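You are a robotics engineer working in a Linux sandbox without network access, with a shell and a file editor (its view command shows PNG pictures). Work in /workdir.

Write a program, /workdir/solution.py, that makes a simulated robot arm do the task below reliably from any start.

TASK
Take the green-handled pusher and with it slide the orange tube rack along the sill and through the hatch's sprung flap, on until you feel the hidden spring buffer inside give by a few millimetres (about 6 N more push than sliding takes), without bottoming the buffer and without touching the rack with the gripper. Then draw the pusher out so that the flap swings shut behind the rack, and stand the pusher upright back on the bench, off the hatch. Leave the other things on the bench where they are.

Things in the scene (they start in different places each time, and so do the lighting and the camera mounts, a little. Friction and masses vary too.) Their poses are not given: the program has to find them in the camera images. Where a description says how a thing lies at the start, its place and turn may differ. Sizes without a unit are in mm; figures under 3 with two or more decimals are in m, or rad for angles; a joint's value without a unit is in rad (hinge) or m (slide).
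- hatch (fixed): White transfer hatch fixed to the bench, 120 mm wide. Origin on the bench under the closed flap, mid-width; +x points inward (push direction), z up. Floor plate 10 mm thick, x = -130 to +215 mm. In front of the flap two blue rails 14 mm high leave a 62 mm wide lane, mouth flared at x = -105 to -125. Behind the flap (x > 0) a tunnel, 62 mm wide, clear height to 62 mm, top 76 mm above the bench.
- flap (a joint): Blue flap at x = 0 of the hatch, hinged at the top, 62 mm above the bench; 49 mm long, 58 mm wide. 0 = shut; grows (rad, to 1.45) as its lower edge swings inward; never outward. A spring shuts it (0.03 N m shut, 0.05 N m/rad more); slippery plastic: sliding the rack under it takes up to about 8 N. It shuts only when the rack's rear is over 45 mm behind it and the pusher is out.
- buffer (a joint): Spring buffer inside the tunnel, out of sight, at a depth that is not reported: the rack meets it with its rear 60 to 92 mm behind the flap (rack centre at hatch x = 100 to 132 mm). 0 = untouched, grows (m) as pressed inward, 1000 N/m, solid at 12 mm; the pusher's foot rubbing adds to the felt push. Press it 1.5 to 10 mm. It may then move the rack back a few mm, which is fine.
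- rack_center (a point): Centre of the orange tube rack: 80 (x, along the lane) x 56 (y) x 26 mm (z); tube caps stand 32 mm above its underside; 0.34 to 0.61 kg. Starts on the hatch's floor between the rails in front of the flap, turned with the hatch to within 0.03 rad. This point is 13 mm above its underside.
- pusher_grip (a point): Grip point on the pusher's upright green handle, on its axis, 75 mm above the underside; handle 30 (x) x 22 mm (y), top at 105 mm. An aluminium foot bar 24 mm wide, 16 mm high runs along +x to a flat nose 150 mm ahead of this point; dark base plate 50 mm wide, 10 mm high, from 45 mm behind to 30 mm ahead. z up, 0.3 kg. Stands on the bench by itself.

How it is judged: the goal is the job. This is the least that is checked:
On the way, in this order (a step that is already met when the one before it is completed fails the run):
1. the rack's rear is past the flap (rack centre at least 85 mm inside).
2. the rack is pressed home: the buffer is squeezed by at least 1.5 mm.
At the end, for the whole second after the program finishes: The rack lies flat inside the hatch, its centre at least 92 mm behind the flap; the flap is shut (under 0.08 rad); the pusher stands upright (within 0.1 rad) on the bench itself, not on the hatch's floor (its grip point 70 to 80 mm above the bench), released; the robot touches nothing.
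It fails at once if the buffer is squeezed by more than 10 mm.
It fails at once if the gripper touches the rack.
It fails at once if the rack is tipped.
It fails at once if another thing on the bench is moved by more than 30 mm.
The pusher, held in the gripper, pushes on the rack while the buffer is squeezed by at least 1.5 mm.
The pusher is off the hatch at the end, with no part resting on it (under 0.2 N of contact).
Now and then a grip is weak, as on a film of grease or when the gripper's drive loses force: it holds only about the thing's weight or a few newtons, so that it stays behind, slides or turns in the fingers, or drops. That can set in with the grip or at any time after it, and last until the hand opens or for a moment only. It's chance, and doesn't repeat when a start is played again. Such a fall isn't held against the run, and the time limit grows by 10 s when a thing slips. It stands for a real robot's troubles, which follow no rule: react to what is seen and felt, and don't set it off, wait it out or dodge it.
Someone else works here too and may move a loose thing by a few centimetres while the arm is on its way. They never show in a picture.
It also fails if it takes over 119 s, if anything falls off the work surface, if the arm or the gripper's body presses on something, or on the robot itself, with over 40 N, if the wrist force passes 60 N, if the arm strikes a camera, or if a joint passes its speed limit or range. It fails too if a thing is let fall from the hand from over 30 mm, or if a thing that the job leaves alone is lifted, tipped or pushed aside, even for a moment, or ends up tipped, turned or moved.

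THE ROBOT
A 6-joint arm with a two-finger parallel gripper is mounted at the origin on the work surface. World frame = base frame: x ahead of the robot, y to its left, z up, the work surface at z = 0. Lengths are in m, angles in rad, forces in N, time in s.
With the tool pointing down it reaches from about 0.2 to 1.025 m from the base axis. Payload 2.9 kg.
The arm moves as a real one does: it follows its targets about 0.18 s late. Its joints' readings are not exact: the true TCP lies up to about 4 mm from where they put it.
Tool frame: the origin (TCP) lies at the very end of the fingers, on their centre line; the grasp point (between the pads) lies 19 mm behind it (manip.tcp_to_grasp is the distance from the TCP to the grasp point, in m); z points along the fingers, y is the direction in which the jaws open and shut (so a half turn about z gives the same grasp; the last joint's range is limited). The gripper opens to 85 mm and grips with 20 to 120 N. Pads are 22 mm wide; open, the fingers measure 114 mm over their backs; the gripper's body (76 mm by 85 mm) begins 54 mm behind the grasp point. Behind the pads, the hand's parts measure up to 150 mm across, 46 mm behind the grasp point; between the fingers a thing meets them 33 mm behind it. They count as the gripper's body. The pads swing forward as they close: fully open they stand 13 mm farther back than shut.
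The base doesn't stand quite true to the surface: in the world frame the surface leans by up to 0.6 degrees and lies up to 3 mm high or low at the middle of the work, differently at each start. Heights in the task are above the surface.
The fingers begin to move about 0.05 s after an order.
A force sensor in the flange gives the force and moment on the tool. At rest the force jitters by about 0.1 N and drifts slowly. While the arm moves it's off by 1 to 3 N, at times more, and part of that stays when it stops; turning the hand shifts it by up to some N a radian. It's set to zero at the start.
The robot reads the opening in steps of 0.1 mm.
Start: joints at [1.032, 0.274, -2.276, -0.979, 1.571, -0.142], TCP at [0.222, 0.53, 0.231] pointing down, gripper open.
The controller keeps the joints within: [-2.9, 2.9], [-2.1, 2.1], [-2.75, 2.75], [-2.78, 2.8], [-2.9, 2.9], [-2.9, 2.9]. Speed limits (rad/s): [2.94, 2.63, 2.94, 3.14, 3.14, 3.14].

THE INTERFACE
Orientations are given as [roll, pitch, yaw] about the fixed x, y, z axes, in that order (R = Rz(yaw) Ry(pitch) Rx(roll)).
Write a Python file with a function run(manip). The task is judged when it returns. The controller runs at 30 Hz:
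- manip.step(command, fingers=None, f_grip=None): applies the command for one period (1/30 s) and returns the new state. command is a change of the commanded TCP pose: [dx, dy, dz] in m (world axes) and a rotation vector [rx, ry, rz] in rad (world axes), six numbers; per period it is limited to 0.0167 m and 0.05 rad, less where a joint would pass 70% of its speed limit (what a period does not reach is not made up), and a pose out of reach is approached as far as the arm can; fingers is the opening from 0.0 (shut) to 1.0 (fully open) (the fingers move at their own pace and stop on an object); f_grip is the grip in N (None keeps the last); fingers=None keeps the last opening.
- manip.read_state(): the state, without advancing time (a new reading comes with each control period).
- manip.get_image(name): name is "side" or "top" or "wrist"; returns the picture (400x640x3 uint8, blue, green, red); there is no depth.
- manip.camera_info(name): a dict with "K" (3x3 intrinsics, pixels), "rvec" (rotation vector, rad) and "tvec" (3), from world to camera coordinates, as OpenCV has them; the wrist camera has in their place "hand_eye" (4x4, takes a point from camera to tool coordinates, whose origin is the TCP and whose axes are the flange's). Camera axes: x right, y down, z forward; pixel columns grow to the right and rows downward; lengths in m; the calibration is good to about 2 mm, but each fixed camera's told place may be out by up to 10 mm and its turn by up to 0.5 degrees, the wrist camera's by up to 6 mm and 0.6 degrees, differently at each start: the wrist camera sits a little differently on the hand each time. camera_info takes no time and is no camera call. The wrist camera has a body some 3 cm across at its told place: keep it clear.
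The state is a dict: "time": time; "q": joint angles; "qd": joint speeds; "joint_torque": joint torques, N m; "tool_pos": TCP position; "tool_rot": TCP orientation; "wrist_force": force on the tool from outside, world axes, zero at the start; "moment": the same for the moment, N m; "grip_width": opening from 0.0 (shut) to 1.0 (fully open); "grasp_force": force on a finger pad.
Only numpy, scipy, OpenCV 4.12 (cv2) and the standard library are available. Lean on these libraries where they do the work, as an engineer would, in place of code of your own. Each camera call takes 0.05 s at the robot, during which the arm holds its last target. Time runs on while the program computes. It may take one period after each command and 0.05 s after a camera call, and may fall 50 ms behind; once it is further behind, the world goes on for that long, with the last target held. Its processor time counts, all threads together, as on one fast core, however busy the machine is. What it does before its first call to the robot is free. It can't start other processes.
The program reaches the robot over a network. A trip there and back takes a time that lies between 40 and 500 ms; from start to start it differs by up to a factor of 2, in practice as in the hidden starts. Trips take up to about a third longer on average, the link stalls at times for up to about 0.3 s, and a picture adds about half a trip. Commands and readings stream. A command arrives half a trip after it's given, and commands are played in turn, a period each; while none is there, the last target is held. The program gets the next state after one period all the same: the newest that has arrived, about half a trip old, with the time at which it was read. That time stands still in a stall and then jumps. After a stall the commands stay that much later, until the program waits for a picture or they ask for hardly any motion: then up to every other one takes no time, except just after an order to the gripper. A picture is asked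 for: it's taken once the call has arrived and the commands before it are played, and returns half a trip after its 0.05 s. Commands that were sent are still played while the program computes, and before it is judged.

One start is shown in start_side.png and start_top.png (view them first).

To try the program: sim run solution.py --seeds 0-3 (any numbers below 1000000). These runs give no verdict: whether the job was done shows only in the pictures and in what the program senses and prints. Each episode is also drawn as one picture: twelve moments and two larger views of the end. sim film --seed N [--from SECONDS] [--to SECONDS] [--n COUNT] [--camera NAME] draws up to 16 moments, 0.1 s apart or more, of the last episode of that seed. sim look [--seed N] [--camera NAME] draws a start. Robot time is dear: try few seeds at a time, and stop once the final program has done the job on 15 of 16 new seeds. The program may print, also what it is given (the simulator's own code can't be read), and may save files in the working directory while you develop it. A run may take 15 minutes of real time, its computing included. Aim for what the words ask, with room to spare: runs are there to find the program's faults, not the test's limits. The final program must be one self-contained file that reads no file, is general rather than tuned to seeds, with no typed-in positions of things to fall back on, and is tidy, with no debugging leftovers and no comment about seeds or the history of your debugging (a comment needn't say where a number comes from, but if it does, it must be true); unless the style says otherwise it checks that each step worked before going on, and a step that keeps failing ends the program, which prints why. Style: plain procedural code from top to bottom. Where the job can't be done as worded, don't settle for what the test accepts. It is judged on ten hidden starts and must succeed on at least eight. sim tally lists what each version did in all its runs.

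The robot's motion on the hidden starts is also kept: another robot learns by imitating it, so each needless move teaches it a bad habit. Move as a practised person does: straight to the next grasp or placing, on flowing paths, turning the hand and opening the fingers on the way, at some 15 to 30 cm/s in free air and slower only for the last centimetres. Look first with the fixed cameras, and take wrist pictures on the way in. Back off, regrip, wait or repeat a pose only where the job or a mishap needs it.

View /workdir/start_side.png

View /workdir/start_top.png

```bash
cd /workdir; ls -la; sim --help; sim run --help; sim look --help; sim film --help; nproc; python3 -c "import cv2,scipy,numpy;print(cv2.__version__,scipy.__version__,numpy.__version__)"
```

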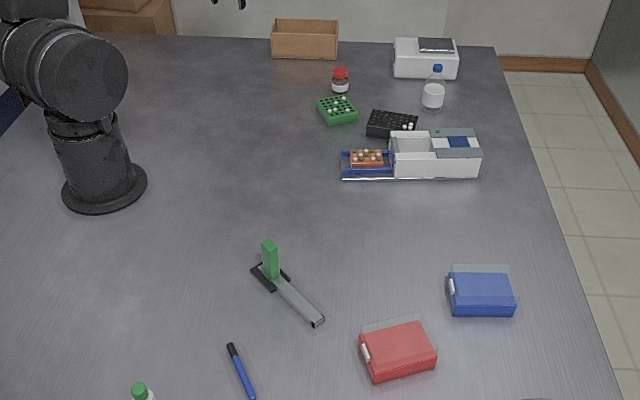

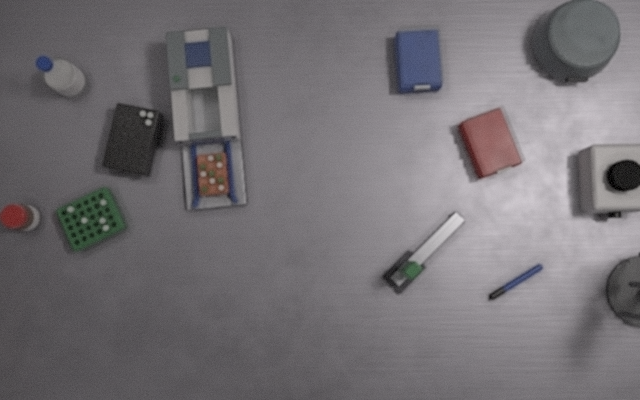

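```text
total 668
drwxr-xr-x  3 agent agent   4096 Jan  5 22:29 .
drwxr-xr-x 23 root  root    4096 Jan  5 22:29 ..
drwxr-xr-x  2 agent agent   4096 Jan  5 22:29 pics
-rw-r--r--  1 agent agent 343355 Jan  1  1970 start_side.png
-rw-r--r--  1 agent agent 325684 Jan  1  1970 start_top.png
usage: sim [-h] {run,look,film,tally} ...

positional arguments:
  {run,look,film,tally}

options:
  -h, --help            show this help message and exit
usage: sim run [-h] [--seeds SEEDS] [--film] program

positional arguments:
  program

options:
  -h, --help     show this help message and exit
  --seeds SEEDS
  --film
usage: sim look [-h] [--seed SEED] [--camera CAMERA]

options:
  -h, --help       show this help message and exit
  --seed SEED
  --camera CAMERA
usage: sim film [-h] [--seed SEED] [--from START] [--to STOP] [--n N]
                [--camera CAMERA]

options:
  -h, --help       show this help message and exit
  --seed SEED
  --from START
  --to STOP
  --n N
  --camera CAMERA
4
4.12.0 1.16.1 2.3.5
```

```bash
cd /workdir; for s in 0 1 2; do sim look --seed $s; done; sim look --seed 0 --camera wrist; sim tally; ls -la . pics
```

```text
picture: /workdir/pics/look_1.png
picture: /workdir/pics/look_2.png
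picture: /workdir/pics/look_3.png
picture: /workdir/pics/look_4.png
no runs yet
.:
total 668
drwxr-xr-x  3 agent agent   4096 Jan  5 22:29 .
drwxr-xr-x 23 root  root    4096 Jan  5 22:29 ..
drwxr-xr-x  2 agent agent   4096 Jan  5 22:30 pics
-rw-r--r--  1 agent agent 343355 Jan  1  1970 start_side.png
-rw-r--r--  1 agent agent 325684 Jan  1  1970 start_top.png

pics:
total 1444
drwxr-xr-x 2 agent agent   4096 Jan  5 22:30 .
drwxr-xr-x 3 agent agent   4096 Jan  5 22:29 ..
-rw-r--r-- 1 agent agent 370937 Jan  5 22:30 look_1.png
-rw-r--r-- 1 agent agent 351792 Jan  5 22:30 look_2.png
-rw-r--r-- 1 agent agent 365944 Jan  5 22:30 look_3.png
-rw-r--r-- 1 agent agent 375038 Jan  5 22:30 look_4.png
```

```bash
cd /workdir; python3 -c "
import cv2,numpy as np
a=[cv2.imread(f'pics/look_{i}.png') for i in (1,2,3,4)];print([x.shape for x in a])
cv2.imwrite('m.png',np.vstack([np.hstack(a[:2]),np.hstack(a[2:])]))"
```

View /workdir/m.png

```text
[(400, 640, 3), (400, 640, 3), (400, 640, 3), (400, 640, 3)]
```

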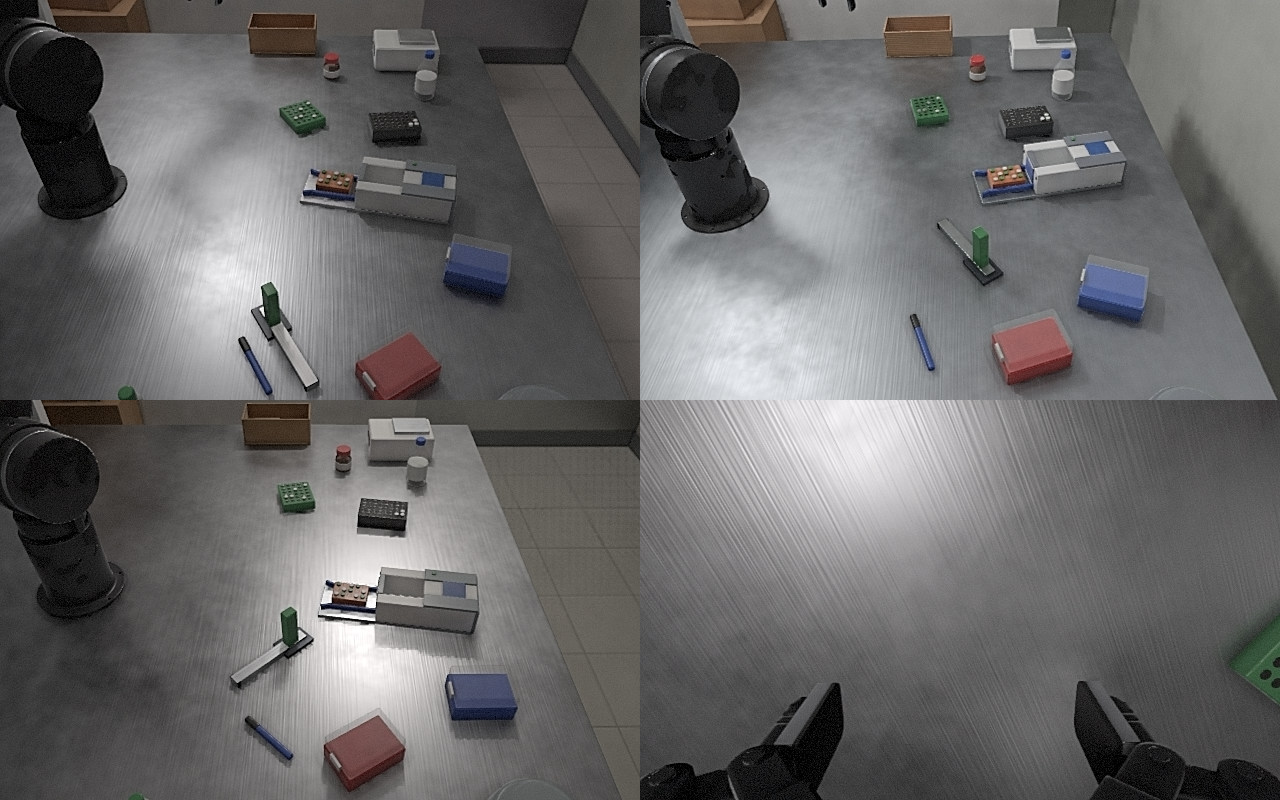

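```bash
cd /workdir; mkdir -p d; cat > probe0.py <<'E'
import numpy as np, cv2, pickle, time
def run(manip):
    s=manip.read_state(); print(s, manip.tcp_to_grasp, [a for a in dir(manip) if not a.startswith('_')])
    D={'s':s}
    for n in ('side','top','wrist'):
        D[n]=(manip.get_image(n),manip.camera_info(n)); print(n,D[n][1],manip.read_state()['time'])
    pickle.dump(D,open('/workdir/d/p0_%d.pkl'%(abs(D['top'][1]['tvec'][0])*1e6),'wb'))
E
sim run probe0.py --seeds 0; ls d
for s in 3 4 5 6 7 8 9 10 11 12 13 14; do sim look --seed $s --camera top; done >/dev/null
python3 -c "
import cv2,numpy as np
a=[cv2.imread(f'pics/look_{i}.png') for i in range(5,17)]
cv2.imwrite('m.png',np.vstack([np.hstack(a[i:i+3]) for i in (0,3,6,9)]))"; ls pics
```

View /workdir/m.png

```text
seed 0: ran (2.94 s)
  peaks (forces smoothed over 0.04 s; joint_speed as a share of its limit): {'wrist_N': 0.02, 'joint_speed': 0.0}
  printed:
    {'time': 0.0, 'q': array([ 1.03168962,  0.27428945, -2.27616819, -0.97846479,  1.57080047,
           -0.14232969]), 'qd': array([ 0.00111584, -0.00071263, -0.00220927, -0.00069832, -0.00138168,
           -0.00030708]), 'joint_torque': array([-4.83574387e-02, -5.01977407e+01,  2.00583214e+01, -6.36206193e+00,
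           -7.61142011e-03,  5.06254305e-03]), 'tool_pos': array([0.22204938, 0.52998177, 0.23080213]), 'tool_rot': array([-3.14141883e+00,  1.18384065e-03,  1.17401941e+00]), 'wrist_force': array([0., 0., 0.]), 'moment': array([-8.62157214e-05, -1.21308274e-03,  7.33806368e-04]), 'grasp_force': 0.0, 'grip_width': 1.0005386416861828} 0.0187 ['MotionError', 'camera_info', 'get_image', 'read_state', 'step', 'tcp_to_grasp']
    side {'K': array([[534.32113837,   0.        , 333.21771076],
           [  0.        , 534.32113837, 201.28669446],
           [  0.        ,   0.        ,   1.        ]]), 'rvec': array([2.29884882e+00, 6.94637963e-03, 1.55185065e-03]), 'tvec': array([-0.58834498, -0.02150709,  1.27002931])} 0.3833
    top {'K': array([[616.63125379,   0.        , 318.98316776],
           [  0.        , 616.63125379, 199.04361026],
           [  0.        ,   0.        ,   1.        ]]), 'rvec': array([ 2.15779144, -2.18029973,  0.1037866 ]), 'tvec': array([-0.10694954,  0.59724889,  1.15965946])} 0.925
    wrist {'K': array([[394.44005162,   0.        , 324.25097596],
           [  0.        , 394.44005162, 201.44737934],
           [  0.        ,   0.        ,   1.        ]]), 'hand_eye': array([[ 6.83217711e-04, -9.55802763e-01, -2.94007844e-01,
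             7.49576526e-02],
           [ 9.99999733e-01,  7.29027485e-04, -4.62197050e-05,
             4.42388584e-03],
           [ 2.58516721e-04, -2.94007734e-01,  9.55803006e-01,
            -1.42945195e-01],
           [ 0.00000000e+00,  0.00000000e+00,  0.00000000e+00,
             1.00000000e+00]])} 1.475
1 run
p0_106949.pkl
look_1.png
look_10.png
look_11.png
look_12.png
look_13.png
look_14.png
look_15.png
look_16.png
look_2.png
look_3.png
look_4.png
look_5.png
look_6.png
look_7.png
look_8.png
look_9.png
```

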